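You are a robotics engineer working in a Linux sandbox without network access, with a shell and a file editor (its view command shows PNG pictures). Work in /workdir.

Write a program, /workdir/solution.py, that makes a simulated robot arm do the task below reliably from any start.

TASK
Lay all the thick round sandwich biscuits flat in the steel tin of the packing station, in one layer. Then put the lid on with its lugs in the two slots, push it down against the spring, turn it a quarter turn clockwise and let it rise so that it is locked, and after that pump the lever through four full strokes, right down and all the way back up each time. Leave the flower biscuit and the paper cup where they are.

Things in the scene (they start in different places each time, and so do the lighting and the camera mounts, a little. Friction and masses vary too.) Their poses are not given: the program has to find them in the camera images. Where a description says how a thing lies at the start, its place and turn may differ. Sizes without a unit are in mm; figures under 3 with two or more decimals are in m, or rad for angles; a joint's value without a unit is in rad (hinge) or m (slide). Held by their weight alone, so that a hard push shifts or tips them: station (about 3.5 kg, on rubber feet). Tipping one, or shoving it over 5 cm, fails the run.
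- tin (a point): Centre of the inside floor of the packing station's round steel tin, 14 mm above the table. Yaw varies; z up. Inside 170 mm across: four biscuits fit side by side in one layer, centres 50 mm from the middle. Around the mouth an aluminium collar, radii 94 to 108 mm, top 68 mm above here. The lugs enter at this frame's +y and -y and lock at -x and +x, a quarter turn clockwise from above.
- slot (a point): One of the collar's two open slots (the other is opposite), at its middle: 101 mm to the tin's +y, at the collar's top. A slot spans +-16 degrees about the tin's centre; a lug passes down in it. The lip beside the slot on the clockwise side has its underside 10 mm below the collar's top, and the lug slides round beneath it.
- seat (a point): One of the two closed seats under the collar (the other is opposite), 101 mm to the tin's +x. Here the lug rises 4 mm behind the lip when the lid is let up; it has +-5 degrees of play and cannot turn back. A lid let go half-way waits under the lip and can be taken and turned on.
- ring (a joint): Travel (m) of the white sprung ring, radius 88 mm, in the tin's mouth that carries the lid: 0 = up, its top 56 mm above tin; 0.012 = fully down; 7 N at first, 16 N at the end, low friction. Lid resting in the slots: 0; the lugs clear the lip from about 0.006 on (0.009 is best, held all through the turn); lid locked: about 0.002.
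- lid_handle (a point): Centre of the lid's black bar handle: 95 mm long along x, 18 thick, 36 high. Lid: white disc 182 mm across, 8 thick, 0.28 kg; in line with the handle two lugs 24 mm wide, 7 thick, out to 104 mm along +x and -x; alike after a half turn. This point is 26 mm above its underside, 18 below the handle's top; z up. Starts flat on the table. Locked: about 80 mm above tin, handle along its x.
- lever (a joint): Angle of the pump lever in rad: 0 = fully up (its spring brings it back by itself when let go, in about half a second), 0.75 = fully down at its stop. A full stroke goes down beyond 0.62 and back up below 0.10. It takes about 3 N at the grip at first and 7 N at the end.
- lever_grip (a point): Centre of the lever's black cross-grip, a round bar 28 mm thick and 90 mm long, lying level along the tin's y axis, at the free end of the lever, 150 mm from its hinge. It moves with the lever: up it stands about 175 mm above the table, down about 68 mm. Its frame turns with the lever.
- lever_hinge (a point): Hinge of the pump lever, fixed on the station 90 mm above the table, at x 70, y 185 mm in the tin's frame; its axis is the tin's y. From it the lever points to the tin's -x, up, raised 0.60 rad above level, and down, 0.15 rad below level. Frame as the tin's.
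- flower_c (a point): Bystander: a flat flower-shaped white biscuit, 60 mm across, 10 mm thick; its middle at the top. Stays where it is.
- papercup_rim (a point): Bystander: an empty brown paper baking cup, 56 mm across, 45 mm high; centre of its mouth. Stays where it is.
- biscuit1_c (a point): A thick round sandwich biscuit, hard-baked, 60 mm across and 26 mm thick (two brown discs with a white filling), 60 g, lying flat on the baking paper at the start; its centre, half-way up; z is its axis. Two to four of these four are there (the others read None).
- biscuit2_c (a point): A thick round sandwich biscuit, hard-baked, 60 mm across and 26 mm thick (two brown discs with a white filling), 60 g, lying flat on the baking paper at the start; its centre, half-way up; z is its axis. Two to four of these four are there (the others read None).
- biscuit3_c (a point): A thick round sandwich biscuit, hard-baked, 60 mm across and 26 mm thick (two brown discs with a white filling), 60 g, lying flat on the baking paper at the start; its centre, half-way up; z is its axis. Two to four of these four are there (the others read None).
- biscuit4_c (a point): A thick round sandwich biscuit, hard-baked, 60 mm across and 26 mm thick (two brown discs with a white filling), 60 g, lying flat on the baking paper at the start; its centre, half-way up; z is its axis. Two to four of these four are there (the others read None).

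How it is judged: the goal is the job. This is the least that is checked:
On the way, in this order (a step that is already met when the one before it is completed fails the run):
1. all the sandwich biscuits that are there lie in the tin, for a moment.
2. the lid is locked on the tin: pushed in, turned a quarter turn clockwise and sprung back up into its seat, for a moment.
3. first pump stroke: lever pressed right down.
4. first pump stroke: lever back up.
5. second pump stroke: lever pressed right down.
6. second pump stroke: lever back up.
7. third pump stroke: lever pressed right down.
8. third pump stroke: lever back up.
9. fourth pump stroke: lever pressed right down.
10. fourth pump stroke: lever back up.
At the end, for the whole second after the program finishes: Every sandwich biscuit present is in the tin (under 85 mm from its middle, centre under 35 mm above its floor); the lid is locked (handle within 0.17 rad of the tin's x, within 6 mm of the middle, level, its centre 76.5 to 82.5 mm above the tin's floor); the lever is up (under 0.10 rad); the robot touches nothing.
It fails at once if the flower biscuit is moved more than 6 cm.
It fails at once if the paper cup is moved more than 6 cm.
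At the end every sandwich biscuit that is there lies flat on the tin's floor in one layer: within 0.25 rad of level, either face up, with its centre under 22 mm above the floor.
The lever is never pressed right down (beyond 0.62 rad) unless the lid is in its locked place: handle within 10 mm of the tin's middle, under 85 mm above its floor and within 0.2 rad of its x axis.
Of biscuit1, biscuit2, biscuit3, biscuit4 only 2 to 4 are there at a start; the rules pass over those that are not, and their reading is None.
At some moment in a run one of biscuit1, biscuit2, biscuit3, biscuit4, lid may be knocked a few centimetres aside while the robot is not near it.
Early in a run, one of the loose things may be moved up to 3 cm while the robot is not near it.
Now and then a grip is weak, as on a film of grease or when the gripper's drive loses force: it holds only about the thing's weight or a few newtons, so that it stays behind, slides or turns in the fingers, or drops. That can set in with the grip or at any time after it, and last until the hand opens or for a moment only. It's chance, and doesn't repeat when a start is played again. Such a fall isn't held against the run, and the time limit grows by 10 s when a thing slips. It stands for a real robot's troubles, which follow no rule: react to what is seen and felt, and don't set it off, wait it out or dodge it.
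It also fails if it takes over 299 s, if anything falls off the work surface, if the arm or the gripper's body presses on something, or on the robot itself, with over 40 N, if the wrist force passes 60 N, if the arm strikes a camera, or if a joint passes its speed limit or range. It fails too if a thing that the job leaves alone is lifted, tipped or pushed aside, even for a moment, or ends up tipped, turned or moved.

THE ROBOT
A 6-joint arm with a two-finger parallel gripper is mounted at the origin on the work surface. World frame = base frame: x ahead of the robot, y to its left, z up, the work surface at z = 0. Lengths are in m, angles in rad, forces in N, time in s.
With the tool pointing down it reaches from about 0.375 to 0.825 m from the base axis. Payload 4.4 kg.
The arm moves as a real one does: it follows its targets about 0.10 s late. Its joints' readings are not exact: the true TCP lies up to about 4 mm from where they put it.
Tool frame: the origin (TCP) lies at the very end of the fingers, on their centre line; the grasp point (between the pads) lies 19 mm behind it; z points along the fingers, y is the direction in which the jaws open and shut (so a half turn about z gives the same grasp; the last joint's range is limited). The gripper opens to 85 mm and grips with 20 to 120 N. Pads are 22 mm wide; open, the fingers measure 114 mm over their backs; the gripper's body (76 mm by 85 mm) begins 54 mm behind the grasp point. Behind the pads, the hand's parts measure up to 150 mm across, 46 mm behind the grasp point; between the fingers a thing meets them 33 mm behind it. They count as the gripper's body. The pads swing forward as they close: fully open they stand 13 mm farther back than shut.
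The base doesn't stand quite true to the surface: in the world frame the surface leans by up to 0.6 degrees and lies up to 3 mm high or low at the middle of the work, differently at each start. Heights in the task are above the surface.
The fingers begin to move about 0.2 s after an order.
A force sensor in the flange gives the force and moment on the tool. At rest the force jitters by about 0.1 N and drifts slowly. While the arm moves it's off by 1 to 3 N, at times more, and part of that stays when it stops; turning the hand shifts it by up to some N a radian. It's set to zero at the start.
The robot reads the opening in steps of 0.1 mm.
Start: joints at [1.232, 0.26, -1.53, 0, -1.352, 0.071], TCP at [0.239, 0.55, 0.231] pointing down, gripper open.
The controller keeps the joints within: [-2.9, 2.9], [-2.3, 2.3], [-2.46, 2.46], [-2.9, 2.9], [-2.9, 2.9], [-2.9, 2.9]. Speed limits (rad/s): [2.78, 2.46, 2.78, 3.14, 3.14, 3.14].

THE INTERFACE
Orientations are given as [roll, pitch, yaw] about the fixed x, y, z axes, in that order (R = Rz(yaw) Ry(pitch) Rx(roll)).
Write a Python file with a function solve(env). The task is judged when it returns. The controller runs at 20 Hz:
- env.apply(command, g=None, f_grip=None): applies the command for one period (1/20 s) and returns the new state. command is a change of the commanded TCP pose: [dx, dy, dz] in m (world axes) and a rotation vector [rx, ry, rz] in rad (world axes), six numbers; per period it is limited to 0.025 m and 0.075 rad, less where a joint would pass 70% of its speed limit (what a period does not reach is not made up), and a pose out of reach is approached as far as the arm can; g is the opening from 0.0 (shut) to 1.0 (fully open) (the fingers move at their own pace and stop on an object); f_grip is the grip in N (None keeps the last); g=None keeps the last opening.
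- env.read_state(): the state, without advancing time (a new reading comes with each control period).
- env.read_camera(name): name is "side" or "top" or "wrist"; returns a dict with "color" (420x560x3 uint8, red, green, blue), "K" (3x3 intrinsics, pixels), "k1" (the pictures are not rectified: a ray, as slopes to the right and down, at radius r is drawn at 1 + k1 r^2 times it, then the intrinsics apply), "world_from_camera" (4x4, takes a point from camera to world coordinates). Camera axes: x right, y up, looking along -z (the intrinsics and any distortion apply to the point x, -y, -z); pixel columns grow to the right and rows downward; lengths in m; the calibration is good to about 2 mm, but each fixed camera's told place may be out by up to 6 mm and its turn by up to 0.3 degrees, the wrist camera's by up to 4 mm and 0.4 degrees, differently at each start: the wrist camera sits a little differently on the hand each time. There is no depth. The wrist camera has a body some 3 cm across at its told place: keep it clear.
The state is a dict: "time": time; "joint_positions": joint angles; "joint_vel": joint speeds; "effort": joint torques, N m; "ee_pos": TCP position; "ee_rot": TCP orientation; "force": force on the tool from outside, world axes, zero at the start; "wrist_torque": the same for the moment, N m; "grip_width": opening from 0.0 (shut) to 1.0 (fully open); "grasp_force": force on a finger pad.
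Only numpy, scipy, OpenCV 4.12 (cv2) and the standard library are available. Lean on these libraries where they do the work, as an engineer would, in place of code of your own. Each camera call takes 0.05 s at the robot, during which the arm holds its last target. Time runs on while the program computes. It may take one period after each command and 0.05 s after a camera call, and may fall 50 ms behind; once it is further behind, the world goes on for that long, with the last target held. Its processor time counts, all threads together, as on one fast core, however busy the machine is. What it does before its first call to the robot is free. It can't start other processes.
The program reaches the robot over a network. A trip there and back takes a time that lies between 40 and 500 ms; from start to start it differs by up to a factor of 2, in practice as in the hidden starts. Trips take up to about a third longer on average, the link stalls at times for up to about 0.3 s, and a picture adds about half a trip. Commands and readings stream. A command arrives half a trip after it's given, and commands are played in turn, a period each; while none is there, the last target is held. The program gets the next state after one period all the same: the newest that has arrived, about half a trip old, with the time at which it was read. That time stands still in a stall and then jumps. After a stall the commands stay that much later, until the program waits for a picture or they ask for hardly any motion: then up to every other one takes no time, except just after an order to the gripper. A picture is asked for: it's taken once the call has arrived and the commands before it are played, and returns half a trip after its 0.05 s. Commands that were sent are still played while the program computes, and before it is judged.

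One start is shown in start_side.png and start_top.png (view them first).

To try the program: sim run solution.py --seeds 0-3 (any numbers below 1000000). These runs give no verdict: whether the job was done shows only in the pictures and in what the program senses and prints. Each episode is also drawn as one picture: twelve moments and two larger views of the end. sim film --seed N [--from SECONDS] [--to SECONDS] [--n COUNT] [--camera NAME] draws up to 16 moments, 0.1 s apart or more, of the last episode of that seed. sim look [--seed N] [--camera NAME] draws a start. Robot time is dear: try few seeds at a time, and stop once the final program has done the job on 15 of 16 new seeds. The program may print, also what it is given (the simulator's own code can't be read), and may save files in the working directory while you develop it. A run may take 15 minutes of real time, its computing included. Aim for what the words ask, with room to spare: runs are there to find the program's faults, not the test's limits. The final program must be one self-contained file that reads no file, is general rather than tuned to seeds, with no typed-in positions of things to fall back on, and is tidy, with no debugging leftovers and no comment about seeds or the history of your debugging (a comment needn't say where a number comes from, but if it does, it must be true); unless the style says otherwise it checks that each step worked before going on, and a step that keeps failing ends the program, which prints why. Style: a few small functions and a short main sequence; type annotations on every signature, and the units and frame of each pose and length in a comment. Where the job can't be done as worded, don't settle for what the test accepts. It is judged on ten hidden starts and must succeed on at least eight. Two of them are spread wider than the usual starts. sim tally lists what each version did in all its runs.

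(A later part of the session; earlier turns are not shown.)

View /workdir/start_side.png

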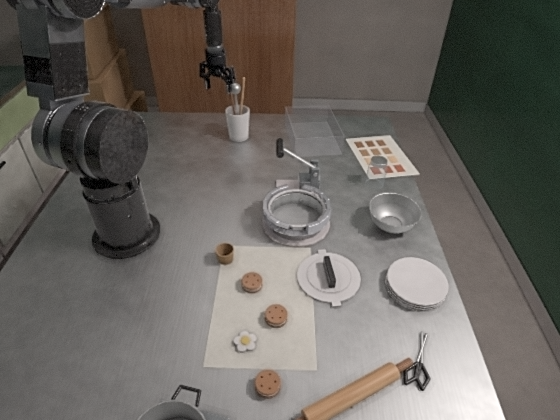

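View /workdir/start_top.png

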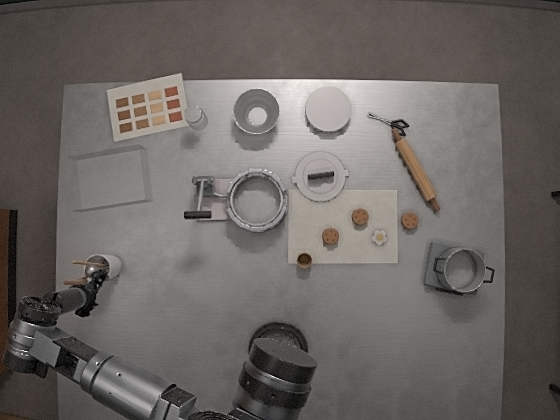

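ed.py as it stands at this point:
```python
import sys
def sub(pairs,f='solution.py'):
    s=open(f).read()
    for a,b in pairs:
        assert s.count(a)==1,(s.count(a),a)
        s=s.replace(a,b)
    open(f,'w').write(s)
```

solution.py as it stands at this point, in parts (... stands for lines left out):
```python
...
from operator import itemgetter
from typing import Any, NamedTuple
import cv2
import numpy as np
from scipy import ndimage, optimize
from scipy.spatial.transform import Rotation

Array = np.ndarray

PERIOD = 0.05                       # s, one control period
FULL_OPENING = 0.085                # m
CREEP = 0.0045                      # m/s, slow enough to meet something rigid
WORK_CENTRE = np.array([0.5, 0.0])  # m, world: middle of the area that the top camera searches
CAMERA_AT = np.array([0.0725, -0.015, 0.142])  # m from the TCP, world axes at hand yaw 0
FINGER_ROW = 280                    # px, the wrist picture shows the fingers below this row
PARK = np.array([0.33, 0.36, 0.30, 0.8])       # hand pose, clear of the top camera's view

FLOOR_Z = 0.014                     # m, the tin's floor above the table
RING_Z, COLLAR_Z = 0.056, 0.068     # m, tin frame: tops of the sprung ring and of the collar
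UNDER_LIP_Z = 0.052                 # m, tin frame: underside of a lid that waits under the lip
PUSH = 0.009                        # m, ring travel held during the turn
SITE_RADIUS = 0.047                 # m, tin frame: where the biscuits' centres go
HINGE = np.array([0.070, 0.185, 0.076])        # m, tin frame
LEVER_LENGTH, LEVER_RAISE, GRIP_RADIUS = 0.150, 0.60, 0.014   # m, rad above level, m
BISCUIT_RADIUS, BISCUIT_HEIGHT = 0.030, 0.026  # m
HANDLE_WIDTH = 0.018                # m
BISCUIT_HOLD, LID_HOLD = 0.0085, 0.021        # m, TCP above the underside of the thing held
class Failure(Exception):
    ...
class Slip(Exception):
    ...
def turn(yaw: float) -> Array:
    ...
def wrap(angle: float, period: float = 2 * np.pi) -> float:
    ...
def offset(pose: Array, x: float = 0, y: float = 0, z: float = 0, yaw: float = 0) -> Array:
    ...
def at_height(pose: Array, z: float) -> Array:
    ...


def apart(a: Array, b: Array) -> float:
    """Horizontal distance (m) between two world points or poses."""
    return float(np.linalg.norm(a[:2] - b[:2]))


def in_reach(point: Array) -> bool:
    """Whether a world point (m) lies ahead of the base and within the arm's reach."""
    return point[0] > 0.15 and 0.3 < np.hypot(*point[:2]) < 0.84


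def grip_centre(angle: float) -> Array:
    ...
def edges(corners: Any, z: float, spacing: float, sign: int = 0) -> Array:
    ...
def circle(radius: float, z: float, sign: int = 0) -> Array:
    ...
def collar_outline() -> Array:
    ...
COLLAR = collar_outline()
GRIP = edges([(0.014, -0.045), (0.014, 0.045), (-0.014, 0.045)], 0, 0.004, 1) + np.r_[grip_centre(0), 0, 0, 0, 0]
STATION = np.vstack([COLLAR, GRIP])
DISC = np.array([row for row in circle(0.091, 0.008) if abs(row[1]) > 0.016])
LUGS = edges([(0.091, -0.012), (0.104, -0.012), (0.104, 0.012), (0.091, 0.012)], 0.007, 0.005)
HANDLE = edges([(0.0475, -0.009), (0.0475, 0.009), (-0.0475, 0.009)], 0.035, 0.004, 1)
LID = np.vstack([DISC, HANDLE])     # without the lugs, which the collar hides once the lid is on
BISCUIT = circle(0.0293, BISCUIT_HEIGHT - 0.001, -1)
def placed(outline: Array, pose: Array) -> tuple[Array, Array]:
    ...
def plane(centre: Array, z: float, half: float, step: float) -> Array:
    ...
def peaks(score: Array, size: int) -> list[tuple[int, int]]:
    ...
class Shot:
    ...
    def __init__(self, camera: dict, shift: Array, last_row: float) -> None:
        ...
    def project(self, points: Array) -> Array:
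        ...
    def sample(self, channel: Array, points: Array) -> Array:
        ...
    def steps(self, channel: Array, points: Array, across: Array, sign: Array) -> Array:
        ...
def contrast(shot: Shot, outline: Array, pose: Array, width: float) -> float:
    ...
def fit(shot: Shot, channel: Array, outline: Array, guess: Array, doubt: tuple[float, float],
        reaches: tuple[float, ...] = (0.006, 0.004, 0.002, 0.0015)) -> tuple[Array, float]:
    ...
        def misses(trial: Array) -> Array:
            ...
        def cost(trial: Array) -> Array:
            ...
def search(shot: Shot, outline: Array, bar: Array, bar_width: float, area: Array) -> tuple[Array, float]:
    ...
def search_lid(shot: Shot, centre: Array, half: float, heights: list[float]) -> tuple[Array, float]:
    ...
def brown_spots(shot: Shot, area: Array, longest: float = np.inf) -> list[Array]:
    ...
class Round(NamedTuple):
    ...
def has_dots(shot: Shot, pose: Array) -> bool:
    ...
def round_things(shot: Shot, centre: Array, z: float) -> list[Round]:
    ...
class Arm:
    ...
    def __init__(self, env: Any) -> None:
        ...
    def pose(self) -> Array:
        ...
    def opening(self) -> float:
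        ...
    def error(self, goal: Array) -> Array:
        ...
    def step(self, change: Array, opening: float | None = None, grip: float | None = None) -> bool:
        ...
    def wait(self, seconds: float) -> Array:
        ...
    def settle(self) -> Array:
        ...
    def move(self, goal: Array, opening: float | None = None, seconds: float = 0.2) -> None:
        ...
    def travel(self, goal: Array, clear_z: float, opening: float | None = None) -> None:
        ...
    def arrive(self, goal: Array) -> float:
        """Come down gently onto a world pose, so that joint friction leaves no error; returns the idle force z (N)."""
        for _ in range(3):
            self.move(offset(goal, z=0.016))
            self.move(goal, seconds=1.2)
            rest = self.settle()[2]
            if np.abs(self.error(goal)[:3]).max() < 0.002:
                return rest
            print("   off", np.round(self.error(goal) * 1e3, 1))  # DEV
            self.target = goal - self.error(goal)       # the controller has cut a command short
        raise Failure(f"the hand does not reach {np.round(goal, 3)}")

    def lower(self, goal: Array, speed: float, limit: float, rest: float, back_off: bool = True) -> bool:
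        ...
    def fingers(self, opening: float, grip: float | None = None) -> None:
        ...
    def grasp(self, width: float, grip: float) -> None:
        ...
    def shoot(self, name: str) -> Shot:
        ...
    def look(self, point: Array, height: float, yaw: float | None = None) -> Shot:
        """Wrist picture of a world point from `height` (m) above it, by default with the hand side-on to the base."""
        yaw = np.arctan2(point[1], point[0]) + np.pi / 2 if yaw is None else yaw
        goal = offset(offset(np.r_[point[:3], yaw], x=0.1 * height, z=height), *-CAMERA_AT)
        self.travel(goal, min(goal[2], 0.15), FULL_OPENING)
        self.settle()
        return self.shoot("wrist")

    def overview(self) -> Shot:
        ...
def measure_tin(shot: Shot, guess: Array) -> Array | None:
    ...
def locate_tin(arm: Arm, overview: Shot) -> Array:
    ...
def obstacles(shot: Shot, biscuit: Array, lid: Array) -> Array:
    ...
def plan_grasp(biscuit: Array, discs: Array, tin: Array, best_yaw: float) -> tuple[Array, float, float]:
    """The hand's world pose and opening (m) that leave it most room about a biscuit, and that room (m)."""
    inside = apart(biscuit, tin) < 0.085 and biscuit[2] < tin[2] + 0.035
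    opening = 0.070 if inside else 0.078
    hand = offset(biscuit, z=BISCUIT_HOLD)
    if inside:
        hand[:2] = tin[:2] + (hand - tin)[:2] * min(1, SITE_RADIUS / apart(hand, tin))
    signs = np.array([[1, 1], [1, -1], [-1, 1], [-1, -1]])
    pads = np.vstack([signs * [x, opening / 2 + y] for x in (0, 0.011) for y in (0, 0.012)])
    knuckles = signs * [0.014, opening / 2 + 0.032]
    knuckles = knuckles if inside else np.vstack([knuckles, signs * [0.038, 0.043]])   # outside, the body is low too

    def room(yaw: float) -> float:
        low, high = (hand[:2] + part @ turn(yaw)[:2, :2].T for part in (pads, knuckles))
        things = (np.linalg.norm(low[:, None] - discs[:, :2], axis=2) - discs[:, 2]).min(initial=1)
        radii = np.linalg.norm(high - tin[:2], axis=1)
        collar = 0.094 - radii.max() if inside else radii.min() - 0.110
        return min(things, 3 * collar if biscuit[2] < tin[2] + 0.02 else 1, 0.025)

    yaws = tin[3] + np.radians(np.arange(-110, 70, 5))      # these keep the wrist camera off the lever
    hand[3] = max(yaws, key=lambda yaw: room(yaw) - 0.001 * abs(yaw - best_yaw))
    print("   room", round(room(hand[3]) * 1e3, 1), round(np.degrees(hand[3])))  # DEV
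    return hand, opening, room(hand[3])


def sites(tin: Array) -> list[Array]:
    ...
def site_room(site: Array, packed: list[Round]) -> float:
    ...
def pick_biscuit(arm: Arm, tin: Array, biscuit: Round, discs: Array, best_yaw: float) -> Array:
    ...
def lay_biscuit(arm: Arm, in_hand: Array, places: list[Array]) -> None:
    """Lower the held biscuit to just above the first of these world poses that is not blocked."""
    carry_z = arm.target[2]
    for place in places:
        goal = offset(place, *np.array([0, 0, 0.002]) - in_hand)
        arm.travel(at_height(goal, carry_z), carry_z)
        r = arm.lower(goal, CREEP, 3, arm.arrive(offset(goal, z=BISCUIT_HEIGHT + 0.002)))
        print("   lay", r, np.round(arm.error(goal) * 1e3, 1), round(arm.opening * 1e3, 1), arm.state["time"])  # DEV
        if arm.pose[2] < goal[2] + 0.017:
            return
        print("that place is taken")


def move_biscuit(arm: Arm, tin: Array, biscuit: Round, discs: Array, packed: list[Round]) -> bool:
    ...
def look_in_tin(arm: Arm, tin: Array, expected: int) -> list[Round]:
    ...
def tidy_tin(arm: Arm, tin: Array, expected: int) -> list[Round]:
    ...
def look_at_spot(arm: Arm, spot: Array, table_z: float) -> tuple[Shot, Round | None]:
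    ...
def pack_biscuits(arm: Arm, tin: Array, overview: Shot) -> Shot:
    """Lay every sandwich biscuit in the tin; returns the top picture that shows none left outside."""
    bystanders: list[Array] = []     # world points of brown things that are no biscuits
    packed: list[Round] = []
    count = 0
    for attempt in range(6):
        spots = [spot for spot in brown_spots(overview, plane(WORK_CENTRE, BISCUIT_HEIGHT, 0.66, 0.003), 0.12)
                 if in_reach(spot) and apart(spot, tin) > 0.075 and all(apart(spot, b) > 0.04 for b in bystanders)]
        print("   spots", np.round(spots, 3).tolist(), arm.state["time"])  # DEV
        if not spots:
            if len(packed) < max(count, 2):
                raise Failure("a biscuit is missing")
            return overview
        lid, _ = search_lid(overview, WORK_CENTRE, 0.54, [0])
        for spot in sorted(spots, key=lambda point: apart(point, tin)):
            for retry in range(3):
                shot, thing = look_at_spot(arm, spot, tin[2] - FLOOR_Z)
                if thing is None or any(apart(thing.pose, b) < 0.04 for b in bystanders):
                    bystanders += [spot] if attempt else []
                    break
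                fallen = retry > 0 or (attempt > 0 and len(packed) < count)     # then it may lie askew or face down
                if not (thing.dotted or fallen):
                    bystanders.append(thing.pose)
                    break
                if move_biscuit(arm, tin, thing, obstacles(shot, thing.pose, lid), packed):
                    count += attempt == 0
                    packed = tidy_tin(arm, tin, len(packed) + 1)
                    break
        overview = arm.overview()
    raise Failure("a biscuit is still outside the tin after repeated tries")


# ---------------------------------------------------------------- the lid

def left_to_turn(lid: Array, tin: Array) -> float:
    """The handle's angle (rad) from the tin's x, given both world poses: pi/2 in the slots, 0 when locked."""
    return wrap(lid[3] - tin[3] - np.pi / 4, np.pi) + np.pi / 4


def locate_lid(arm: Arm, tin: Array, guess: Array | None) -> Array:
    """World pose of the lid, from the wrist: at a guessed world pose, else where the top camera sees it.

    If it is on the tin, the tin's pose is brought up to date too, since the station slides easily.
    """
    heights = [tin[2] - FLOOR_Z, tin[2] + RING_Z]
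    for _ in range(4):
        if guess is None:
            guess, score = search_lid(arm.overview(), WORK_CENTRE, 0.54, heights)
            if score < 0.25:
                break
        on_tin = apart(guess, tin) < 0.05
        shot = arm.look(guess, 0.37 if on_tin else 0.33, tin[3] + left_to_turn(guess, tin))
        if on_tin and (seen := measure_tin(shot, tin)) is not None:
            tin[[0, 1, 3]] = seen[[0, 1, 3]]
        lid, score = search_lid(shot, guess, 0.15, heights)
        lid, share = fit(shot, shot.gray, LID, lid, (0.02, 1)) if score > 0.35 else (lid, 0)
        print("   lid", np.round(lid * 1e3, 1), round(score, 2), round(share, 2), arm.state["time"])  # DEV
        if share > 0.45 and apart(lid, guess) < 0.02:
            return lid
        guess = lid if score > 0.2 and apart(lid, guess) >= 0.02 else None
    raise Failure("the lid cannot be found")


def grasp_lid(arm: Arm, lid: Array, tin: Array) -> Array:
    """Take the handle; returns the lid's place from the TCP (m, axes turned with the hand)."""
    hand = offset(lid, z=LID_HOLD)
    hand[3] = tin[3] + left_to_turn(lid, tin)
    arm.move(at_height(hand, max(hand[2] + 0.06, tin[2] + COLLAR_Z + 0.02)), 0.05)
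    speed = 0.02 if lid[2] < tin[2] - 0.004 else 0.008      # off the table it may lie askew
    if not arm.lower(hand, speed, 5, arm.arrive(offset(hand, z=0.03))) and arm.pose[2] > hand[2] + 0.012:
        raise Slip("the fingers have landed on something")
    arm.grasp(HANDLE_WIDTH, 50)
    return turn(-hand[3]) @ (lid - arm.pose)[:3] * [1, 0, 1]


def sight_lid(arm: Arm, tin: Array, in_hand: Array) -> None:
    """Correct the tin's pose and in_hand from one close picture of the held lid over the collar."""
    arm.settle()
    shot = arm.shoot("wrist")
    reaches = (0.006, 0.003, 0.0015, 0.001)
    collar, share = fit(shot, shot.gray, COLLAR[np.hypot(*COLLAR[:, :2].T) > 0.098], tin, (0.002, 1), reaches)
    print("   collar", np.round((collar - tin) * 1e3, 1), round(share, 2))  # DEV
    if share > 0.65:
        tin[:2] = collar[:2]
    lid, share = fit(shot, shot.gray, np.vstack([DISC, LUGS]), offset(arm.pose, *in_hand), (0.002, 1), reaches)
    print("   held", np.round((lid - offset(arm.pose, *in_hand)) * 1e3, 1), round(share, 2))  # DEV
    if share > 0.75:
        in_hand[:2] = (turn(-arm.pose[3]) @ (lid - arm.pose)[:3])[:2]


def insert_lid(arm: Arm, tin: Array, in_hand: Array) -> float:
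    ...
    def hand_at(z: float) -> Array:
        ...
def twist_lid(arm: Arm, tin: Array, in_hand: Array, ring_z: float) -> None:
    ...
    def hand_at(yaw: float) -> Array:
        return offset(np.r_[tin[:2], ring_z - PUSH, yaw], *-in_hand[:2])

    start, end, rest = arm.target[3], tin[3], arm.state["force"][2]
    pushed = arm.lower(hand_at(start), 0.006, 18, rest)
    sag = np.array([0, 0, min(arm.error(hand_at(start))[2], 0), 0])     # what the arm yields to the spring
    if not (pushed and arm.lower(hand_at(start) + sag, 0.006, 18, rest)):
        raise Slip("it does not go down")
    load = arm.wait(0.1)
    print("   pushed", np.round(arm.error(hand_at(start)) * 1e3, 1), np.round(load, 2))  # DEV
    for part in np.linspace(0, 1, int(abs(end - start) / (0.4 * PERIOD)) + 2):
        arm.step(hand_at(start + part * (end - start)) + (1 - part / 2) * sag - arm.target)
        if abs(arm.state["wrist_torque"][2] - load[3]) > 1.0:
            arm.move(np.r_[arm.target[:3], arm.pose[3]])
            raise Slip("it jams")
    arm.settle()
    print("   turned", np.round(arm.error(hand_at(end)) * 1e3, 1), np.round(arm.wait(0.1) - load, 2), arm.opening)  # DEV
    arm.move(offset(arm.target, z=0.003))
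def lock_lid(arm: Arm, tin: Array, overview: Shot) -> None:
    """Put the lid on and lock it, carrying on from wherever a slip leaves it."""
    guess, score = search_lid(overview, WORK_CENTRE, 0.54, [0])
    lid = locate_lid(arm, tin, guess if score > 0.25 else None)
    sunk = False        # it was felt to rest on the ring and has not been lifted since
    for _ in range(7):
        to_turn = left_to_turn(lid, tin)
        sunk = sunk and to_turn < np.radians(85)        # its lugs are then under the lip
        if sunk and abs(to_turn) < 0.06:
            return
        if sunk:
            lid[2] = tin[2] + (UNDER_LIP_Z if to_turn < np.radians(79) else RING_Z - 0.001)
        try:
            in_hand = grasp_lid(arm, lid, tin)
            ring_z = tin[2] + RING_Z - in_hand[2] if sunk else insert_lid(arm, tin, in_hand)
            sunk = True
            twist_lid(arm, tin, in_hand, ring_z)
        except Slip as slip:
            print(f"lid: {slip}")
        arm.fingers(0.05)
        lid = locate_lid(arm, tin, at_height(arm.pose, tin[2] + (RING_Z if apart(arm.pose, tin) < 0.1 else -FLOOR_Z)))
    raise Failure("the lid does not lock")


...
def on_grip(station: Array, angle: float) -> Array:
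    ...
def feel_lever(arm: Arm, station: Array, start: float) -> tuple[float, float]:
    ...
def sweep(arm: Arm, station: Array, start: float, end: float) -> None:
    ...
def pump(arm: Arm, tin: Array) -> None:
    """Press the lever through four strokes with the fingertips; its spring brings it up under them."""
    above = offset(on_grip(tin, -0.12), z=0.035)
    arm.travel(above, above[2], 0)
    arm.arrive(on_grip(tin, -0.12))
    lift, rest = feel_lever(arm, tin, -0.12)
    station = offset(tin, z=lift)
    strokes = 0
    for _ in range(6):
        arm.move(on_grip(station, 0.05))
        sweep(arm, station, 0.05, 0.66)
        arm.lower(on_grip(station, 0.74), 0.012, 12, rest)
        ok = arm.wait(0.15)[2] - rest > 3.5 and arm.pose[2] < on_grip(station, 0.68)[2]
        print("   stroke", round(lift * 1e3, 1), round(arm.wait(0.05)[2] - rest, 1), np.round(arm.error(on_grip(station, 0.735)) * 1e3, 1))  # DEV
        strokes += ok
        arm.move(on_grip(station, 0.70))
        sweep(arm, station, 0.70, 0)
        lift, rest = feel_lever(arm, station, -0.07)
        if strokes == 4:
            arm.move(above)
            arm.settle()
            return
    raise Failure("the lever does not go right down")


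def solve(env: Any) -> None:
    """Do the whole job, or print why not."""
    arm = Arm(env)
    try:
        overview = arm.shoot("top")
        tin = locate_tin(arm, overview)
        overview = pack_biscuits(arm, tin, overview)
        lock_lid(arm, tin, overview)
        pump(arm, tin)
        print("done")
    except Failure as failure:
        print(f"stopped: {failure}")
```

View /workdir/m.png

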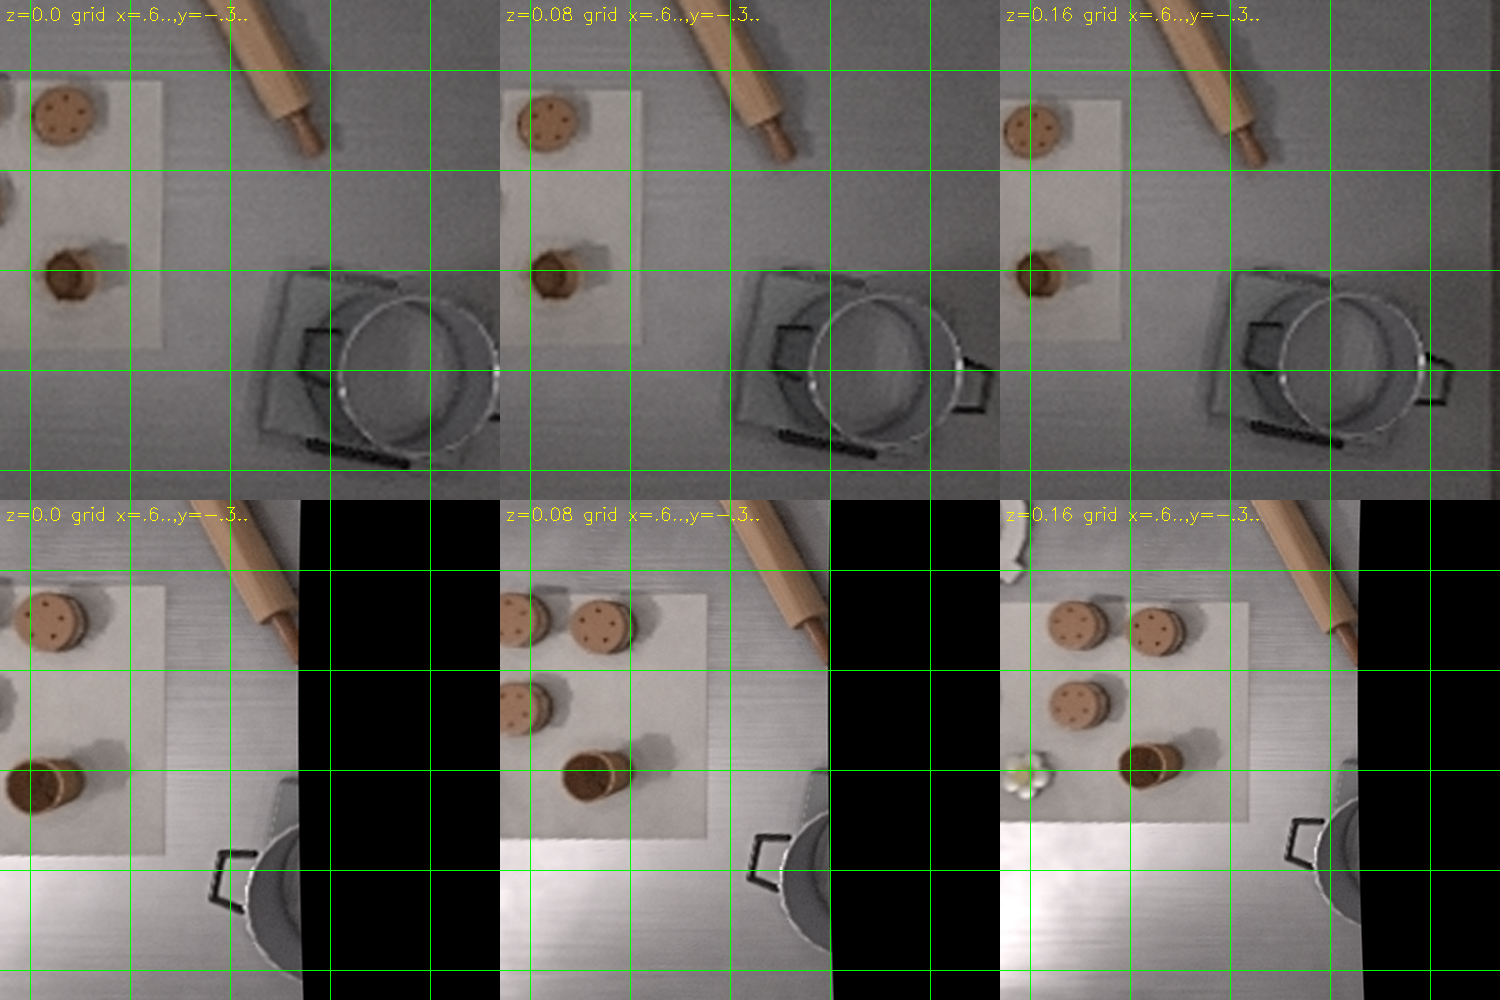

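```bash
cd /workdir; grep -c " off " b1.txt b2.txt; python3 - <<'E'
from ed import sub
sub([('''def locate_lid(''','''def handle_yaw(lid: Array, tin: Array) -> float:
    """The hand's world yaw (rad) along the handle: near those needed on the tin and within the last joint's range."""
    middle = min(tin[3] + np.pi / 4, bearing(lid) + MAX_TWIST - np.pi / 2)
    return middle + wrap(lid[3] - middle, np.pi)


def locate_lid('''),
('0.33, tin[3] + left_to_turn(guess, tin))','0.33, handle_yaw(guess, tin))'),
('hand[3] = tin[3] + left_to_turn(lid, tin)','hand[3] = handle_yaw(lid, tin)'),
('''def left_to_turn(lid: Array, tin: Array) -> float:
    """The handle's angle (rad) from the tin's x, given both world poses: pi/2 in the slots, 0 when locked."""
    return wrap(lid[3] - tin[3] - np.pi / 4, np.pi) + np.pi / 4


''',''),
('to_turn = left_to_turn(lid, tin)','to_turn = handle_yaw(lid, tin) - tin[3]         # rad: pi/2 in the slots, 0 when locked'),
('def in_reach(','''def bearing(point: Array) -> float:
    """Direction (rad) of a world point from the base."""
    return float(np.arctan2(point[1], point[0]))


def in_reach('''),
('np.arctan2(point[1], point[0]) + np.pi / 2 if','bearing(point) + np.pi / 2 if'),
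('WORK_CENTRE = np','MAX_TWIST = 2.7                     # rad, hand yaw from the arm\'s bearing that the last joint allows\nWORK_CENTRE = np'),
('''    hand[3] = max(yaws, key''','''    yaws = yaws[np.abs(yaws - bearing(hand)) < MAX_TWIST]
    hand[3] = max(yaws, key'''),
('* min(1, SITE_RADIUS / apart(hand, tin))','* SITE_RADIUS / max(SITE_RADIUS, apart(hand, tin))'),
('.max() < 0.002:','.max() < 0.003:'),
('r = arm.lower(goal, CREEP','arm.lower(goal, CREEP'),('print("   lay", r, ','print("   lay", '),
('''        ok = arm.wait(0.15)[2] - rest > 3.5 and arm.pose[2] < on_grip(station, 0.68)[2]
''','''        down = arm.wait(0.15)[2] - rest > 3.5 and arm.pose[2] < on_grip(station, 0.67)[2]
'''),
('        strokes += ok\n',''),
('''        lift, rest = feel_lever(arm, station, -0.07)
''','''        _, rest = feel_lever(arm, station, -0.07)
        strokes += down
'''),
('''                raise Failure("a biscuit is missing")
''','''                raise Failure("a biscuit is missing")
            print(f"{len(packed)} biscuits lie flat in the tin")
'''),
('''        if sunk and abs(to_turn) < 0.06:
''','''        if sunk and abs(to_turn) < 0.06:
            print(f"lid locked, {apart(lid, tin) * 1e3:.1f} mm and {abs(to_turn):.3f} rad from its place")
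'''),
('''            arm.settle()
            return
''','''            arm.settle()
            print("four strokes pumped, the lever is up")
            return
'''),('        print("done")\n',''),
])
E
cp solution.py devsrc.py; grep -v "# DEV" devsrc.py > solution.py; cat -n solution.py; awk 'length>120{print FILENAME": "FNR}' solution.py
```

```text
b1.txt:0
b2.txt:0
     1	"""Pack the sandwich biscuits into the tin, lock the lid on and pump the lever four times.
     2	
     3	Units are m, rad, N and s. A *pose* is an array [x, y, z, yaw] in the world frame: the hand's is
     4	that of its TCP (it always points down), the tin's that of the centre of its floor, the lid's and
     5	a biscuit's that of the centre of the underside. An *outline* lists edge points of a thing in the
     6	thing's own frame, one per row: [x, y, z, normal x, y, z, sign], where sign is +1 if the picture
     7	is brighter on the normal's side, -1 if it is darker there and 0 if it may be either.
     8	"""
     9	from operator import itemgetter
    10	from typing import Any, NamedTuple
    11	
    12	import cv2
    13	import numpy as np
    14	from scipy import ndimage, optimize
    15	from scipy.spatial.transform import Rotation
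    16	
    17	Array = np.ndarray
    18	
    19	PERIOD = 0.05                       # s, one control period
    20	FULL_OPENING = 0.085                # m
    21	CREEP = 0.0045                      # m/s, slow enough to meet something rigid
    22	MAX_TWIST = 2.7                     # rad, hand yaw from the arm's bearing that the last joint allows
    23	WORK_CENTRE = np.array([0.5, 0.0])  # m, world: middle of the area that the top camera searches
    24	CAMERA_AT = np.array([0.0725, -0.015, 0.142])  # m from the TCP, world axes at hand yaw 0
    25	FINGER_ROW = 280                    # px, the wrist picture shows the fingers below this row
    26	PARK = np.array([0.33, 0.36, 0.30, 0.8])       # hand pose, clear of the top camera's view
    27	
    28	FLOOR_Z = 0.014                     # m, the tin's floor above the table
    29	RING_Z, COLLAR_Z = 0.056, 0.068     # m, tin frame: tops of the sprung ring and of the collar
    30	UNDER_LIP_Z = 0.052                 # m, tin frame: underside of a lid that waits under the lip
    31	PUSH = 0.009                        # m, ring travel held during the turn
    32	SITE_RADIUS = 0.047                 # m, tin frame: where the biscuits' centres go
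    33	HINGE = np.array([0.070, 0.185, 0.076])        # m, tin frame
    34	LEVER_LENGTH, LEVER_RAISE, GRIP_RADIUS = 0.150, 0.60, 0.014   # m, rad above level, m
    35	BISCUIT_RADIUS, BISCUIT_HEIGHT = 0.030, 0.026  # m
    36	HANDLE_WIDTH = 0.018                # m
    37	BISCUIT_HOLD, LID_HOLD = 0.0085, 0.021        # m, TCP above the underside of the thing held
    38	
    39	
    40	class Failure(Exception):
    41	    """A step that cannot be completed: the program ends."""
    42	
    43	
    44	class Slip(Exception):
    45	    """A mishap with the thing in hand: let go, look again and carry on."""
    46	
    47	
    48	# ---------------------------------------------------------------- geometry and outlines
    49	
    50	def turn(yaw: float) -> Array:
    51	    """Rotation matrix for yaw (rad) about z."""
    52	    return Rotation.from_rotvec([0, 0, yaw]).as_matrix()
    53	
    54	
    55	def wrap(angle: float, period: float = 2 * np.pi) -> float:
    56	    """The equivalent angle (rad) nearest to zero."""
    57	    return (angle + period / 2) % period - period / 2
    58	
    59	
    60	def offset(pose: Array, x: float = 0, y: float = 0, z: float = 0, yaw: float = 0) -> Array:
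    61	    """World pose of something at x, y, z (m), yaw (rad) in the frame of the world pose given."""
    62	    return pose + np.r_[turn(pose[3]) @ [x, y, z], yaw]
    63	
    64	
    65	def at_height(pose: Array, z: float) -> Array:
    66	    """The world pose with its z (m) replaced."""
    67	    return np.r_[pose[:2], z, pose[3]]
    68	
    69	
    70	def apart(a: Array, b: Array) -> float:
    71	    """Horizontal distance (m) between two world points or poses."""
    72	    return float(np.linalg.norm(a[:2] - b[:2]))
    73	
    74	
    75	def bearing(point: Array) -> float:
    76	    """Direction (rad) of a world point from the base."""
    77	    return float(np.arctan2(point[1], point[0]))
    78	
    79	
    80	def in_reach(point: Array) -> bool:
    81	    """Whether a world point (m) lies ahead of the base and within the arm's reach."""
    82	    return point[0] > 0.15 and 0.3 < np.hypot(*point[:2]) < 0.84
    83	
    84	
    85	def grip_centre(angle: float) -> Array:
    86	    """Centre of the lever's grip (m, tin frame) at a lever angle (rad, 0 = up)."""
    87	    return HINGE + LEVER_LENGTH * np.array([-np.cos(LEVER_RAISE - angle), 0, np.sin(LEVER_RAISE - angle)])
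    88	
    89	
    90	def edges(corners: Any, z: float, spacing: float, sign: int = 0) -> Array:
    91	    """Outline of a counter-clockwise chain of xy corners at height z and of its half turn (m)."""
    92	    rows = []
    93	    for a, b in zip(np.array(corners), np.array(corners)[1:]):
    94	        length = np.linalg.norm(b - a)
    95	        dx, dy = (b - a) / length
    96	        for t in np.linspace(0.15, 0.85, max(3, round(length / spacing))):
    97	            rows.append([*(a + t * (b - a)), z, dy, -dx, 0, sign])
    98	    return np.vstack([rows, np.array(rows) * [-1, -1, 1, -1, -1, 1, 1]])
    99	
   100	
   101	def circle(radius: float, z: float, sign: int = 0) -> Array:
   102	    """Outline of a level circle (m)."""
   103	    angles = np.linspace(0, 2 * np.pi, 72, endpoint=False)
   104	    return np.array([[radius * c, radius * s, z, c, s, 0, sign] for c, s in zip(np.cos(angles), np.sin(angles))])
   105	
   106	
   107	def collar_outline() -> Array:
   108	    """Top face of the collar (tin frame): seven straight pieces from slot to slot."""
   109	    angles = np.radians([-74, -53.3, -32.7, -12, 12, 32.7, 53.3, 74])
   110	    corners = np.c_[np.cos(angles), np.sin(angles)] / np.cos(np.radians(10.6))
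   111	    return edges(np.vstack([0.108 * corners, 0.094 * corners[::-1], 0.108 * corners[:1]]), COLLAR_Z, 0.007)
   112	
   113	
   114	COLLAR = collar_outline()
   115	GRIP = edges([(0.014, -0.045), (0.014, 0.045), (-0.014, 0.045)], 0, 0.004, 1) + np.r_[grip_centre(0), 0, 0, 0, 0]
   116	STATION = np.vstack([COLLAR, GRIP])
   117	DISC = np.array([row for row in circle(0.091, 0.008) if abs(row[1]) > 0.016])
   118	LUGS = edges([(0.091, -0.012), (0.104, -0.012), (0.104, 0.012), (0.091, 0.012)], 0.007, 0.005)
   119	HANDLE = edges([(0.0475, -0.009), (0.0475, 0.009), (-0.0475, 0.009)], 0.035, 0.004, 1)
   120	LID = np.vstack([DISC, HANDLE])     # without the lugs, which the collar hides once the lid is on
   121	BISCUIT = circle(0.0293, BISCUIT_HEIGHT - 0.001, -1)
   122	
   123	
   124	def placed(outline: Array, pose: Array) -> tuple[Array, Array]:
   125	    """World points (m) and normals of an outline at a world pose."""
   126	    rotation = turn(pose[3])
   127	    return outline[:, :3] @ rotation.T + pose[:3], outline[:, 3:6] @ rotation.T
   128	
   129	
   130	def plane(centre: Array, z: float, half: float, step: float) -> Array:
   131	    """Square grid of world points (m) at height z, reaching `half` to each side of centre."""
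   132	    line = np.arange(-half, half + step / 2, step)
   133	    x, y = np.meshgrid(centre[0] + line, centre[1] + line, indexing="ij")
   134	    return np.stack([x, y, np.full_like(x, z)], -1)
   135	
   136	
   137	def peaks(score: Array, size: int) -> list[tuple[int, int]]:
   138	    """Indices of the local maxima of a map, highest first."""
   139	    found = np.argwhere((score == ndimage.maximum_filter(score, size)) & (score > 0))
   140	    return sorted(map(tuple, found), key=lambda ij: -score[ij])
   141	
   142	
   143	# ---------------------------------------------------------------- vision
   144	
   145	class Shot:
   146	    """A calibrated picture as log-ratio channels, which depend little on the lighting."""
   147	
   148	    def __init__(self, camera: dict, shift: Array, last_row: float) -> None:
   149	        """shift: correction of the camera's told place (m, camera axes)."""
   150	        self.K, self.k1, self.last_row = np.array(camera["K"]), camera["k1"], last_row
   151	        mount = np.array(camera["world_from_camera"])
   152	        self.axes = mount[:3, :3]
   153	        self.eye = mount[:3, 3] + self.axes @ shift     # m, world
   154	        rgb = cv2.GaussianBlur(camera["color"].astype(np.float32) + 8, (0, 0), 0.7)
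   155	        rgb[..., :2] /= np.percentile(rgb[..., :2] / rgb[..., 2:], 40, axis=(0, 1))     # white balance
   156	        self.gray = np.log(rgb).mean(2)
   157	        self.brown, self.yellow = np.log(rgb[..., 0] / rgb[..., 2]), np.log(rgb[..., 1] / rgb[..., 2])
   158	        self.tint = (rgb[..., 0] - rgb[..., 2]) / rgb.mean()    # linear, so shadows do not shift its edges
   159	
   160	    def project(self, points: Array) -> Array:
   161	        """Pixels [column, row] of world points (m)."""
   162	        local = (points - self.eye) @ self.axes
   163	        slope = local[..., :2] * [1, -1] / -local[..., 2:]
   164	        slope = slope * (1 + self.k1 * np.minimum((slope ** 2).sum(-1, keepdims=True), 1.5))
   165	        return slope * np.diag(self.K)[:2] + self.K[:2, 2]
   166	
   167	    def sample(self, channel: Array, points: Array) -> Array:
   168	        """A channel's values at world points (m); NaN where they are out of sight."""
   169	        column, row = np.moveaxis(self.project(points), -1, 0)
   170	        values = ndimage.map_coordinates(channel, [row, column], order=1, cval=np.nan)
   171	        return np.where(row > self.last_row, np.nan, values)
   172	
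   173	    def steps(self, channel: Array, points: Array, across: Array, sign: Array) -> Array:
   174	        """Edge strength at world points, measured over the vectors +-across (m, world)."""
   175	        step = self.sample(channel, points + across) - self.sample(channel, points - across)
   176	        return np.where(sign == 0, np.abs(step), step * sign)
   177	
   178	
   179	def contrast(shot: Shot, outline: Array, pose: Array, width: float) -> float:
   180	    """How well (up to 1) the picture has edges within width (m) of an outline at a world pose."""
   181	    points, normals = placed(outline, pose)
   182	    return float(np.tanh(np.nan_to_num(shot.steps(shot.gray, points, width * normals, outline[:, 6])) / 0.15).mean())
   183	
   184	
   185	def fit(shot: Shot, channel: Array, outline: Array, guess: Array, doubt: tuple[float, float],
   186	        reaches: tuple[float, ...] = (0.006, 0.004, 0.002, 0.0015)) -> tuple[Array, float]:
   187	    """World pose that lays an outline on the picture's edges, and the share of it that lies on them.
   188	
   189	    doubt: how uncertain the guess's height (m) and yaw (rad) are; reaches: how far (m) edges are sought, pass by pass.
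   190	    """
   191	    pose, share = guess, 0.0
   192	    for reach in reaches:
   193	        points, normals = placed(outline, pose)
   194	        pixel = np.linalg.norm(shot.eye - pose[:3]) / shot.K[0, 0]
   195	        along = np.linspace(-1.5 * reach, 1.5 * reach, 61)
   196	        probes = points[:, None] + along[:, None] * normals[:, None]
   197	        strength = shot.steps(channel, probes, pixel * normals[:, None], outline[:, 6:])
   198	        visible = np.isfinite(strength).all(1)
   199	        strength = np.nan_to_num(strength)
   200	        crest = (strength == ndimage.maximum_filter1d(strength, 5, axis=1)) & (strength > 0.03)
   201	        crest[:, [0, -1]] = False
   202	        used = visible & crest.any(1)
   203	        if used.sum() < 12:
   204	            return pose, 0.0
   205	        best = (np.sqrt(strength * crest) * np.exp(-0.5 * (along / reach) ** 2)).argmax(1)
   206	        found = shot.project(probes[used, best[used]])
   207	        tangent = (shot.project(points + 1e-3 * np.cross([0, 0, 1], normals)) - shot.project(points))[used]
   208	        across = tangent[:, ::-1] * [1, -1] / np.linalg.norm(tangent, axis=1, keepdims=True)
   209	        scale = max(0.7, reach / pixel / 3)
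   210	
   211	        def misses(trial: Array) -> Array:
   212	            return ((shot.project(placed(outline[used], trial)[0]) - found) * across).sum(1)
   213	
   214	        def cost(trial: Array) -> Array:
   215	            miss = misses(trial)
   216	            robust = np.sign(miss) * scale * np.sqrt(np.log1p((miss / scale) ** 2))
   217	            return np.r_[robust, (trial - guess)[2:] / doubt]
   218	
   219	        pose = optimize.least_squares(cost, pose, x_scale=[1e-3, 1e-3, 3e-3, 1e-2], max_nfev=15).x
   220	        share = (np.abs(misses(pose)) < 1.3).sum() / visible.sum()
   221	    return pose, float(share)
   222	
   223	
   224	def search(shot: Shot, outline: Array, bar: Array, bar_width: float, area: Array) -> tuple[Array, float]:
   225	    """Find a thing by the black bar that it carries: its world pose and a score (up to 1).
   226	
   227	    bar: the bar's pose in the thing's frame; area: 3 mm grid of world points at the bar's height.
   228	    """
   229	    image = shot.sample(shot.gray, area)
   230	    image = np.where(np.isnan(image), np.nanmedian(image), image)
   231	    angles, darkness = np.radians(np.arange(0, 180, 10)), []
   232	    for angle in angles:
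   233	        u, v = np.abs(np.tensordot(turn(-angle)[:2, :2], 0.003 * np.mgrid[-22:23, -22:23], 1))
   234	        core = (u < 0.043) & (v < bar_width / 2)
   235	        rim = (u < 0.060) & (v < bar_width / 2 + 0.018) & ~((u < 0.048) & (v < bar_width / 2 + 0.004))
   236	        darkness.append(cv2.filter2D(image, -1, rim / rim.sum() - core / core.sum()))
   237	    darkest, direction = np.max(darkness, 0), angles[np.argmax(darkness, 0)]
   238	    candidates = []
   239	    for ij in [ij for ij in peaks(darkest, 15) if in_reach(area[ij])][:20]:
   240	        yaws = direction[ij] - bar[3] + np.radians(np.r_[-12:13:2, 168:193:2])
   241	        poses = [offset(np.r_[area[ij], wrap(yaw)], *-bar[:3]) for yaw in yaws]
   242	        candidates.append(max(((pose, contrast(shot, outline, pose, 0.005), ij) for pose in poses), key=itemgetter(1)))
   243	    results = [(np.zeros(4), 0.0)]
   244	    for pose, _, ij in sorted(candidates, key=itemgetter(1))[-5:]:
   245	        pose, share = fit(shot, shot.gray, outline, pose, (0.001, 1), (0.008, 0.004))
   246	        results.append((pose, share * contrast(shot, outline, pose, 0.004) * min(darkest[ij] / 0.4, 1)))
   247	    return max(results, key=itemgetter(1))
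   248	
   249	
   250	def search_lid(shot: Shot, centre: Array, half: float, heights: list[float]) -> tuple[Array, float]:
   251	    """Best world pose and score for a lid within half (m) of centre, at one of the heights (m, world)."""
   252	    handle = np.array([0, 0, 0.038, 0])
   253	    return max((search(shot, LID, handle, 0.020, plane(centre, z + handle[2], half, 0.003)) for z in heights),
   254	               key=itemgetter(1))
   255	
   256	
   257	def brown_spots(shot: Shot, area: Array, longest: float = np.inf) -> list[Array]:
   258	    """Centres (m, world) of the brown patches on a grid of world points that could hold a biscuit.
< truncated lines 261-555 >
...es(tin), key=lambda site: -min(site_room(site, packed), 0.002))
   554	    free = ranked[:1] + [site for site in ranked[1:] if site_room(site, packed) > 0]
   555	    taken = True
   556	    try:
   557	        in_hand = pick_biscuit(arm, tin, biscuit, discs, free[0][3])
   558	        lay_biscuit(arm, in_hand, free + [np.r_[biscuit.pose[:3], arm.target[3]]])
   559	    except Slip as slip:
   560	        print(f"biscuit: {slip}")
   561	        taken = apart(arm.target, biscuit.pose) > 0.04
   562	    arm.fingers(0.068)
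   563	    return taken
   564	
   565	
   566	def look_in_tin(arm: Arm, tin: Array, expected: int) -> list[Round]:
   567	    """The biscuits in the tin or on its collar; a higher view takes in more if there are too few."""
   568	    for height in (0.29, 0.42):
   569	        shot = arm.look(offset(tin, z=BISCUIT_HEIGHT), height, np.clip(arm.target[3], tin[3] - 0.8, tin[3] + 0.8))
   570	        seen = [thing for thing in round_things(shot, tin, tin[2])
   571	                if apart(thing.pose, tin) < (0.12 if thing.pose[2] > tin[2] + 0.035 else 0.085)]
   572	        if len(seen) >= expected:
   573	            break
   574	    return seen
   575	
   576	
   577	def tidy_tin(arm: Arm, tin: Array, expected: int) -> list[Round]:
   578	    """The biscuits in the tin, after laying again any that is not flat or that blocks a second site."""
   579	    for _ in range(6):
   580	        packed = look_in_tin(arm, tin, expected)
   581	        wrong = [thing for thing in packed if not thing.level or thing.pose[2] > tin[2] + 0.009]
   582	        if not wrong and sum(site_room(site, packed) > 0 for site in sites(tin)) < 4 - len(packed):
   583	            stray = max(packed, key=lambda thing: min(apart(thing.pose, site) for site in sites(tin)))
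   584	            stray.pose[2] = tin[2]
   585	            wrong = [stray]
   586	        if not wrong:
   587	            return packed
   588	        print("laying a biscuit in the tin again")
   589	        worst = max(wrong, key=lambda thing: thing.pose[2])
   590	        worst.pose[2] = max(worst.pose[2], tin[2])
   591	        others = [thing for thing in packed if thing is not worst]
   592	        discs = np.array([[*thing.pose[:2], BISCUIT_RADIUS] for thing in others]).reshape(-1, 3)
   593	        move_biscuit(arm, tin, worst, discs, others)
   594	    raise Failure("the biscuits in the tin will not lie flat side by side")
   595	
   596	
   597	def look_at_spot(arm: Arm, spot: Array, table_z: float) -> tuple[Shot, Round | None]:
   598	    """The round thing nearest to a world point, seen from straight above, and that picture."""
   599	    for _ in range(3):
   600	        shot = arm.look(spot, 0.26)
   601	        thing = min(round_things(shot, spot, table_z), key=lambda other: apart(other.pose, spot), default=None)
   602	        if thing is None or apart(thing.pose, spot) > 0.09:
   603	            break
   604	        if apart(thing.pose, spot) < 0.018:
   605	            return shot, thing
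   606	        spot = np.r_[thing.pose[:2], spot[2]]
   607	    return shot, None
   608	
   609	
   610	def pack_biscuits(arm: Arm, tin: Array, overview: Shot) -> Shot:
   611	    """Lay every sandwich biscuit in the tin; returns the top picture that shows none left outside."""
   612	    bystanders: list[Array] = []     # world points of brown things that are no biscuits
   613	    packed: list[Round] = []
   614	    count = 0
   615	    for attempt in range(6):
   616	        spots = [spot for spot in brown_spots(overview, plane(WORK_CENTRE, BISCUIT_HEIGHT, 0.66, 0.003), 0.12)
   617	                 if in_reach(spot) and apart(spot, tin) > 0.075 and all(apart(spot, b) > 0.04 for b in bystanders)]
   618	        if not spots:
   619	            if len(packed) < max(count, 2):
   620	                raise Failure("a biscuit is missing")
   621	            print(f"{len(packed)} biscuits lie flat in the tin")
   622	            return overview
   623	        lid, _ = search_lid(overview, WORK_CENTRE, 0.54, [0])
   624	        for spot in sorted(spots, key=lambda point: apart(point, tin)):
   625	            for retry in range(3):
   626	                shot, thing = look_at_spot(arm, spot, tin[2] - FLOOR_Z)
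   627	                if thing is None or any(apart(thing.pose, b) < 0.04 for b in bystanders):
   628	                    bystanders += [spot] if attempt else []
   629	                    break
   630	                fallen = retry > 0 or (attempt > 0 and len(packed) < count)     # then it may lie askew or face down
   631	                if not (thing.dotted or fallen):
   632	                    bystanders.append(thing.pose)
   633	                    break
   634	                if move_biscuit(arm, tin, thing, obstacles(shot, thing.pose, lid), packed):
   635	                    count += attempt == 0
   636	                    packed = tidy_tin(arm, tin, len(packed) + 1)
   637	                    break
   638	        overview = arm.overview()
   639	    raise Failure("a biscuit is still outside the tin after repeated tries")
   640	
   641	
   642	# ---------------------------------------------------------------- the lid
   643	
   644	def handle_yaw(lid: Array, tin: Array) -> float:
   645	    """The hand's world yaw (rad) along the handle: near those needed on the tin and within the last joint's range."""
   646	    middle = min(tin[3] + np.pi / 4, bearing(lid) + MAX_TWIST - np.pi / 2)
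   647	    return middle + wrap(lid[3] - middle, np.pi)
   648	
   649	
   650	def locate_lid(arm: Arm, tin: Array, guess: Array | None) -> Array:
   651	    """World pose of the lid, from the wrist: at a guessed world pose, else where the top camera sees it.
   652	
   653	    If it is on the tin, the tin's pose is brought up to date too, since the station slides easily.
   654	    """
   655	    heights = [tin[2] - FLOOR_Z, tin[2] + RING_Z]
   656	    for _ in range(4):
   657	        if guess is None:
   658	            guess, score = search_lid(arm.overview(), WORK_CENTRE, 0.54, heights)
   659	            if score < 0.25:
   660	                break
   661	        on_tin = apart(guess, tin) < 0.05
   662	        shot = arm.look(guess, 0.37 if on_tin else 0.33, handle_yaw(guess, tin))
   663	        if on_tin and (seen := measure_tin(shot, tin)) is not None:
   664	            tin[[0, 1, 3]] = seen[[0, 1, 3]]
   665	        lid, score = search_lid(shot, guess, 0.15, heights)
   666	        lid, share = fit(shot, shot.gray, LID, lid, (0.02, 1)) if score > 0.35 else (lid, 0)
   667	        if share > 0.45 and apart(lid, guess) < 0.02:
   668	            return lid
   669	        guess = lid if score > 0.2 and apart(lid, guess) >= 0.02 else None
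   670	    raise Failure("the lid cannot be found")
   671	
   672	
   673	def grasp_lid(arm: Arm, lid: Array, tin: Array) -> Array:
   674	    """Take the handle; returns the lid's place from the TCP (m, axes turned with the hand)."""
   675	    hand = offset(lid, z=LID_HOLD)
   676	    hand[3] = handle_yaw(lid, tin)
   677	    arm.move(at_height(hand, max(hand[2] + 0.06, tin[2] + COLLAR_Z + 0.02)), 0.05)
   678	    speed = 0.02 if lid[2] < tin[2] - 0.004 else 0.008      # off the table it may lie askew
   679	    if not arm.lower(hand, speed, 5, arm.arrive(offset(hand, z=0.03))) and arm.pose[2] > hand[2] + 0.012:
   680	        raise Slip("the fingers have landed on something")
   681	    arm.grasp(HANDLE_WIDTH, 50)
   682	    return turn(-hand[3]) @ (lid - arm.pose)[:3] * [1, 0, 1]
   683	
   684	
   685	def sight_lid(arm: Arm, tin: Array, in_hand: Array) -> None:
   686	    """Correct the tin's pose and in_hand from one close picture of the held lid over the collar."""
   687	    arm.settle()
   688	    shot = arm.shoot("wrist")
   689	    reaches = (0.006, 0.003, 0.0015, 0.001)
   690	    collar, share = fit(shot, shot.gray, COLLAR[np.hypot(*COLLAR[:, :2].T) > 0.098], tin, (0.002, 1), reaches)
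   691	    if share > 0.65:
   692	        tin[:2] = collar[:2]
   693	    lid, share = fit(shot, shot.gray, np.vstack([DISC, LUGS]), offset(arm.pose, *in_hand), (0.002, 1), reaches)
   694	    if share > 0.75:
   695	        in_hand[:2] = (turn(-arm.pose[3]) @ (lid - arm.pose)[:3])[:2]
   696	
   697	
   698	def insert_lid(arm: Arm, tin: Array, in_hand: Array) -> float:
   699	    """Lower the held lid through the slots onto the ring; returns the TCP's world height there (m)."""
   700	    def hand_at(z: float) -> Array:
   701	        return offset(offset(tin, z=z, yaw=np.pi / 2), *-in_hand)
   702	
   703	    carry_z = max(hand_at(COLLAR_Z + 0.024)[2], arm.target[2] + 0.02)
   704	    arm.travel(at_height(hand_at(0), carry_z), carry_z)
   705	    sight_lid(arm, tin, in_hand)
   706	    rest = arm.arrive(hand_at(COLLAR_Z + 0.006))
   707	    if not arm.lower(hand_at(RING_Z + 0.005), CREEP, 3, rest):
   708	        raise Slip("it touches down too high")
   709	    if arm.lower(hand_at(RING_Z - 0.006), 0.006, 3, rest, back_off=False):
   710	        raise Slip("the ring is not felt")
   711	    return arm.pose[2]
   712	
   713	
   714	def twist_lid(arm: Arm, tin: Array, in_hand: Array, ring_z: float) -> None:
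   715	    """Push the held lid in, turn it clockwise to the seat and let it rise.
   716	
   717	    ring_z: the TCP's world height (m) with the lid on the unpressed ring.
   718	    """
   719	    def hand_at(yaw: float) -> Array:
   720	        return offset(np.r_[tin[:2], ring_z - PUSH, yaw], *-in_hand[:2])
   721	
   722	    start, end, rest = arm.target[3], tin[3], arm.state["force"][2]
   723	    pushed = arm.lower(hand_at(start), 0.006, 18, rest)
   724	    sag = np.array([0, 0, min(arm.error(hand_at(start))[2], 0), 0])     # what the arm yields to the spring
   725	    if not (pushed and arm.lower(hand_at(start) + sag, 0.006, 18, rest)):
   726	        raise Slip("it does not go down")
   727	    load = arm.wait(0.1)
   728	    for part in np.linspace(0, 1, int(abs(end - start) / (0.4 * PERIOD)) + 2):
   729	        arm.step(hand_at(start + part * (end - start)) + (1 - part / 2) * sag - arm.target)
   730	        if abs(arm.state["wrist_torque"][2] - load[3]) > 1.0:
   731	            arm.move(np.r_[arm.target[:3], arm.pose[3]])
   732	            raise Slip("it jams")
   733	    arm.settle()
   734	    arm.move(offset(arm.target, z=0.003))
   735	
   736	
   737	def lock_lid(arm: Arm, tin: Array, overview: Shot) -> None:
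   738	    """Put the lid on and lock it, carrying on from wherever a slip leaves it."""
   739	    guess, score = search_lid(overview, WORK_CENTRE, 0.54, [0])
   740	    lid = locate_lid(arm, tin, guess if score > 0.25 else None)
   741	    sunk = False        # it was felt to rest on the ring and has not been lifted since
   742	    for _ in range(7):
   743	        to_turn = handle_yaw(lid, tin) - tin[3]         # rad: pi/2 in the slots, 0 when locked
   744	        sunk = sunk and to_turn < np.radians(85)        # its lugs are then under the lip
   745	        if sunk and abs(to_turn) < 0.06:
   746	            print(f"lid locked, {apart(lid, tin) * 1e3:.1f} mm and {abs(to_turn):.3f} rad from its place")
   747	            return
   748	        if sunk:
   749	            lid[2] = tin[2] + (UNDER_LIP_Z if to_turn < np.radians(79) else RING_Z - 0.001)
   750	        try:
   751	            in_hand = grasp_lid(arm, lid, tin)
   752	            ring_z = tin[2] + RING_Z - in_hand[2] if sunk else insert_lid(arm, tin, in_hand)
   753	            sunk = True
   754	            twist_lid(arm, tin, in_hand, ring_z)
   755	        except Slip as slip:
   756	            print(f"lid: {slip}")
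   757	        arm.fingers(0.05)
   758	        lid = locate_lid(arm, tin, at_height(arm.pose, tin[2] + (RING_Z if apart(arm.pose, tin) < 0.1 else -FLOOR_Z)))
   759	    raise Failure("the lid does not lock")
   760	
   761	
   762	# ---------------------------------------------------------------- the lever
   763	
   764	def on_grip(station: Array, angle: float) -> Array:
   765	    """The hand's world pose with its shut fingertips on the grip at a lever angle (rad)."""
   766	    rolled = GRIP_RADIUS * (0.375 - angle)      # the tips roll with the bar and need not slide on it
   767	    return offset(station, *grip_centre(angle) + [rolled, 0, GRIP_RADIUS])
   768	
   769	
   770	def feel_lever(arm: Arm, station: Array, start: float) -> tuple[float, float]:
   771	    """Come from the lever angle `start` (rad, above the top) and touch the grip, which must be fully up.
   772	
   773	    Returns how much higher than expected it is (m) and the idle force z (N).
   774	    """
   775	    for _ in range(3):
   776	        arm.move(on_grip(station, start), seconds=0.6)
   777	        rest = arm.settle()[2]
   778	        arm.lower(on_grip(station, 0.075), 0.012, 1.5, rest, back_off=False)
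   779	        lift = arm.pose[2] - on_grip(station, 0)[2]
   780	        if arm.settle()[2] - rest > 1.2:
   781	            return lift, rest
   782	    raise Failure("the lever is not up")
   783	
   784	
   785	def sweep(arm: Arm, station: Array, start: float, end: float) -> None:
   786	    """Follow the grip's arc between two lever angles (rad)."""
   787	    t = np.linspace(0, 1, 46)
   788	    for angle in start + (end - start) * t * t * (3 - 2 * t):
   789	        arm.step(on_grip(station, angle) - arm.target)
   790	
   791	
   792	def pump(arm: Arm, tin: Array) -> None:
   793	    """Press the lever through four strokes with the fingertips; its spring brings it up under them."""
   794	    above = offset(on_grip(tin, -0.12), z=0.035)
   795	    arm.travel(above, above[2], 0)
   796	    arm.arrive(on_grip(tin, -0.12))
   797	    lift, rest = feel_lever(arm, tin, -0.12)
   798	    station = offset(tin, z=lift)
   799	    strokes = 0
   800	    for _ in range(6):
   801	        arm.move(on_grip(station, 0.05))
   802	        sweep(arm, station, 0.05, 0.66)
   803	        arm.lower(on_grip(station, 0.74), 0.012, 12, rest)
   804	        down = arm.wait(0.15)[2] - rest > 3.5 and arm.pose[2] < on_grip(station, 0.67)[2]
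   805	        arm.move(on_grip(station, 0.70))
   806	        sweep(arm, station, 0.70, 0)
   807	        _, rest = feel_lever(arm, station, -0.07)
   808	        strokes += down
   809	        if strokes == 4:
   810	            arm.move(above)
   811	            arm.settle()
   812	            print("four strokes pumped, the lever is up")
   813	            return
   814	    raise Failure("the lever does not go right down")
   815	
   816	
   817	def solve(env: Any) -> None:
   818	    """Do the whole job, or print why not."""
   819	    arm = Arm(env)
   820	    try:
   821	        overview = arm.shoot("top")
   822	        tin = locate_tin(arm, overview)
   823	        overview = pack_biscuits(arm, tin, overview)
   824	        lock_lid(arm, tin, overview)
   825	        pump(arm, tin)
   826	    except Failure as failure:
   827	        print(f"stopped: {failure}")
```

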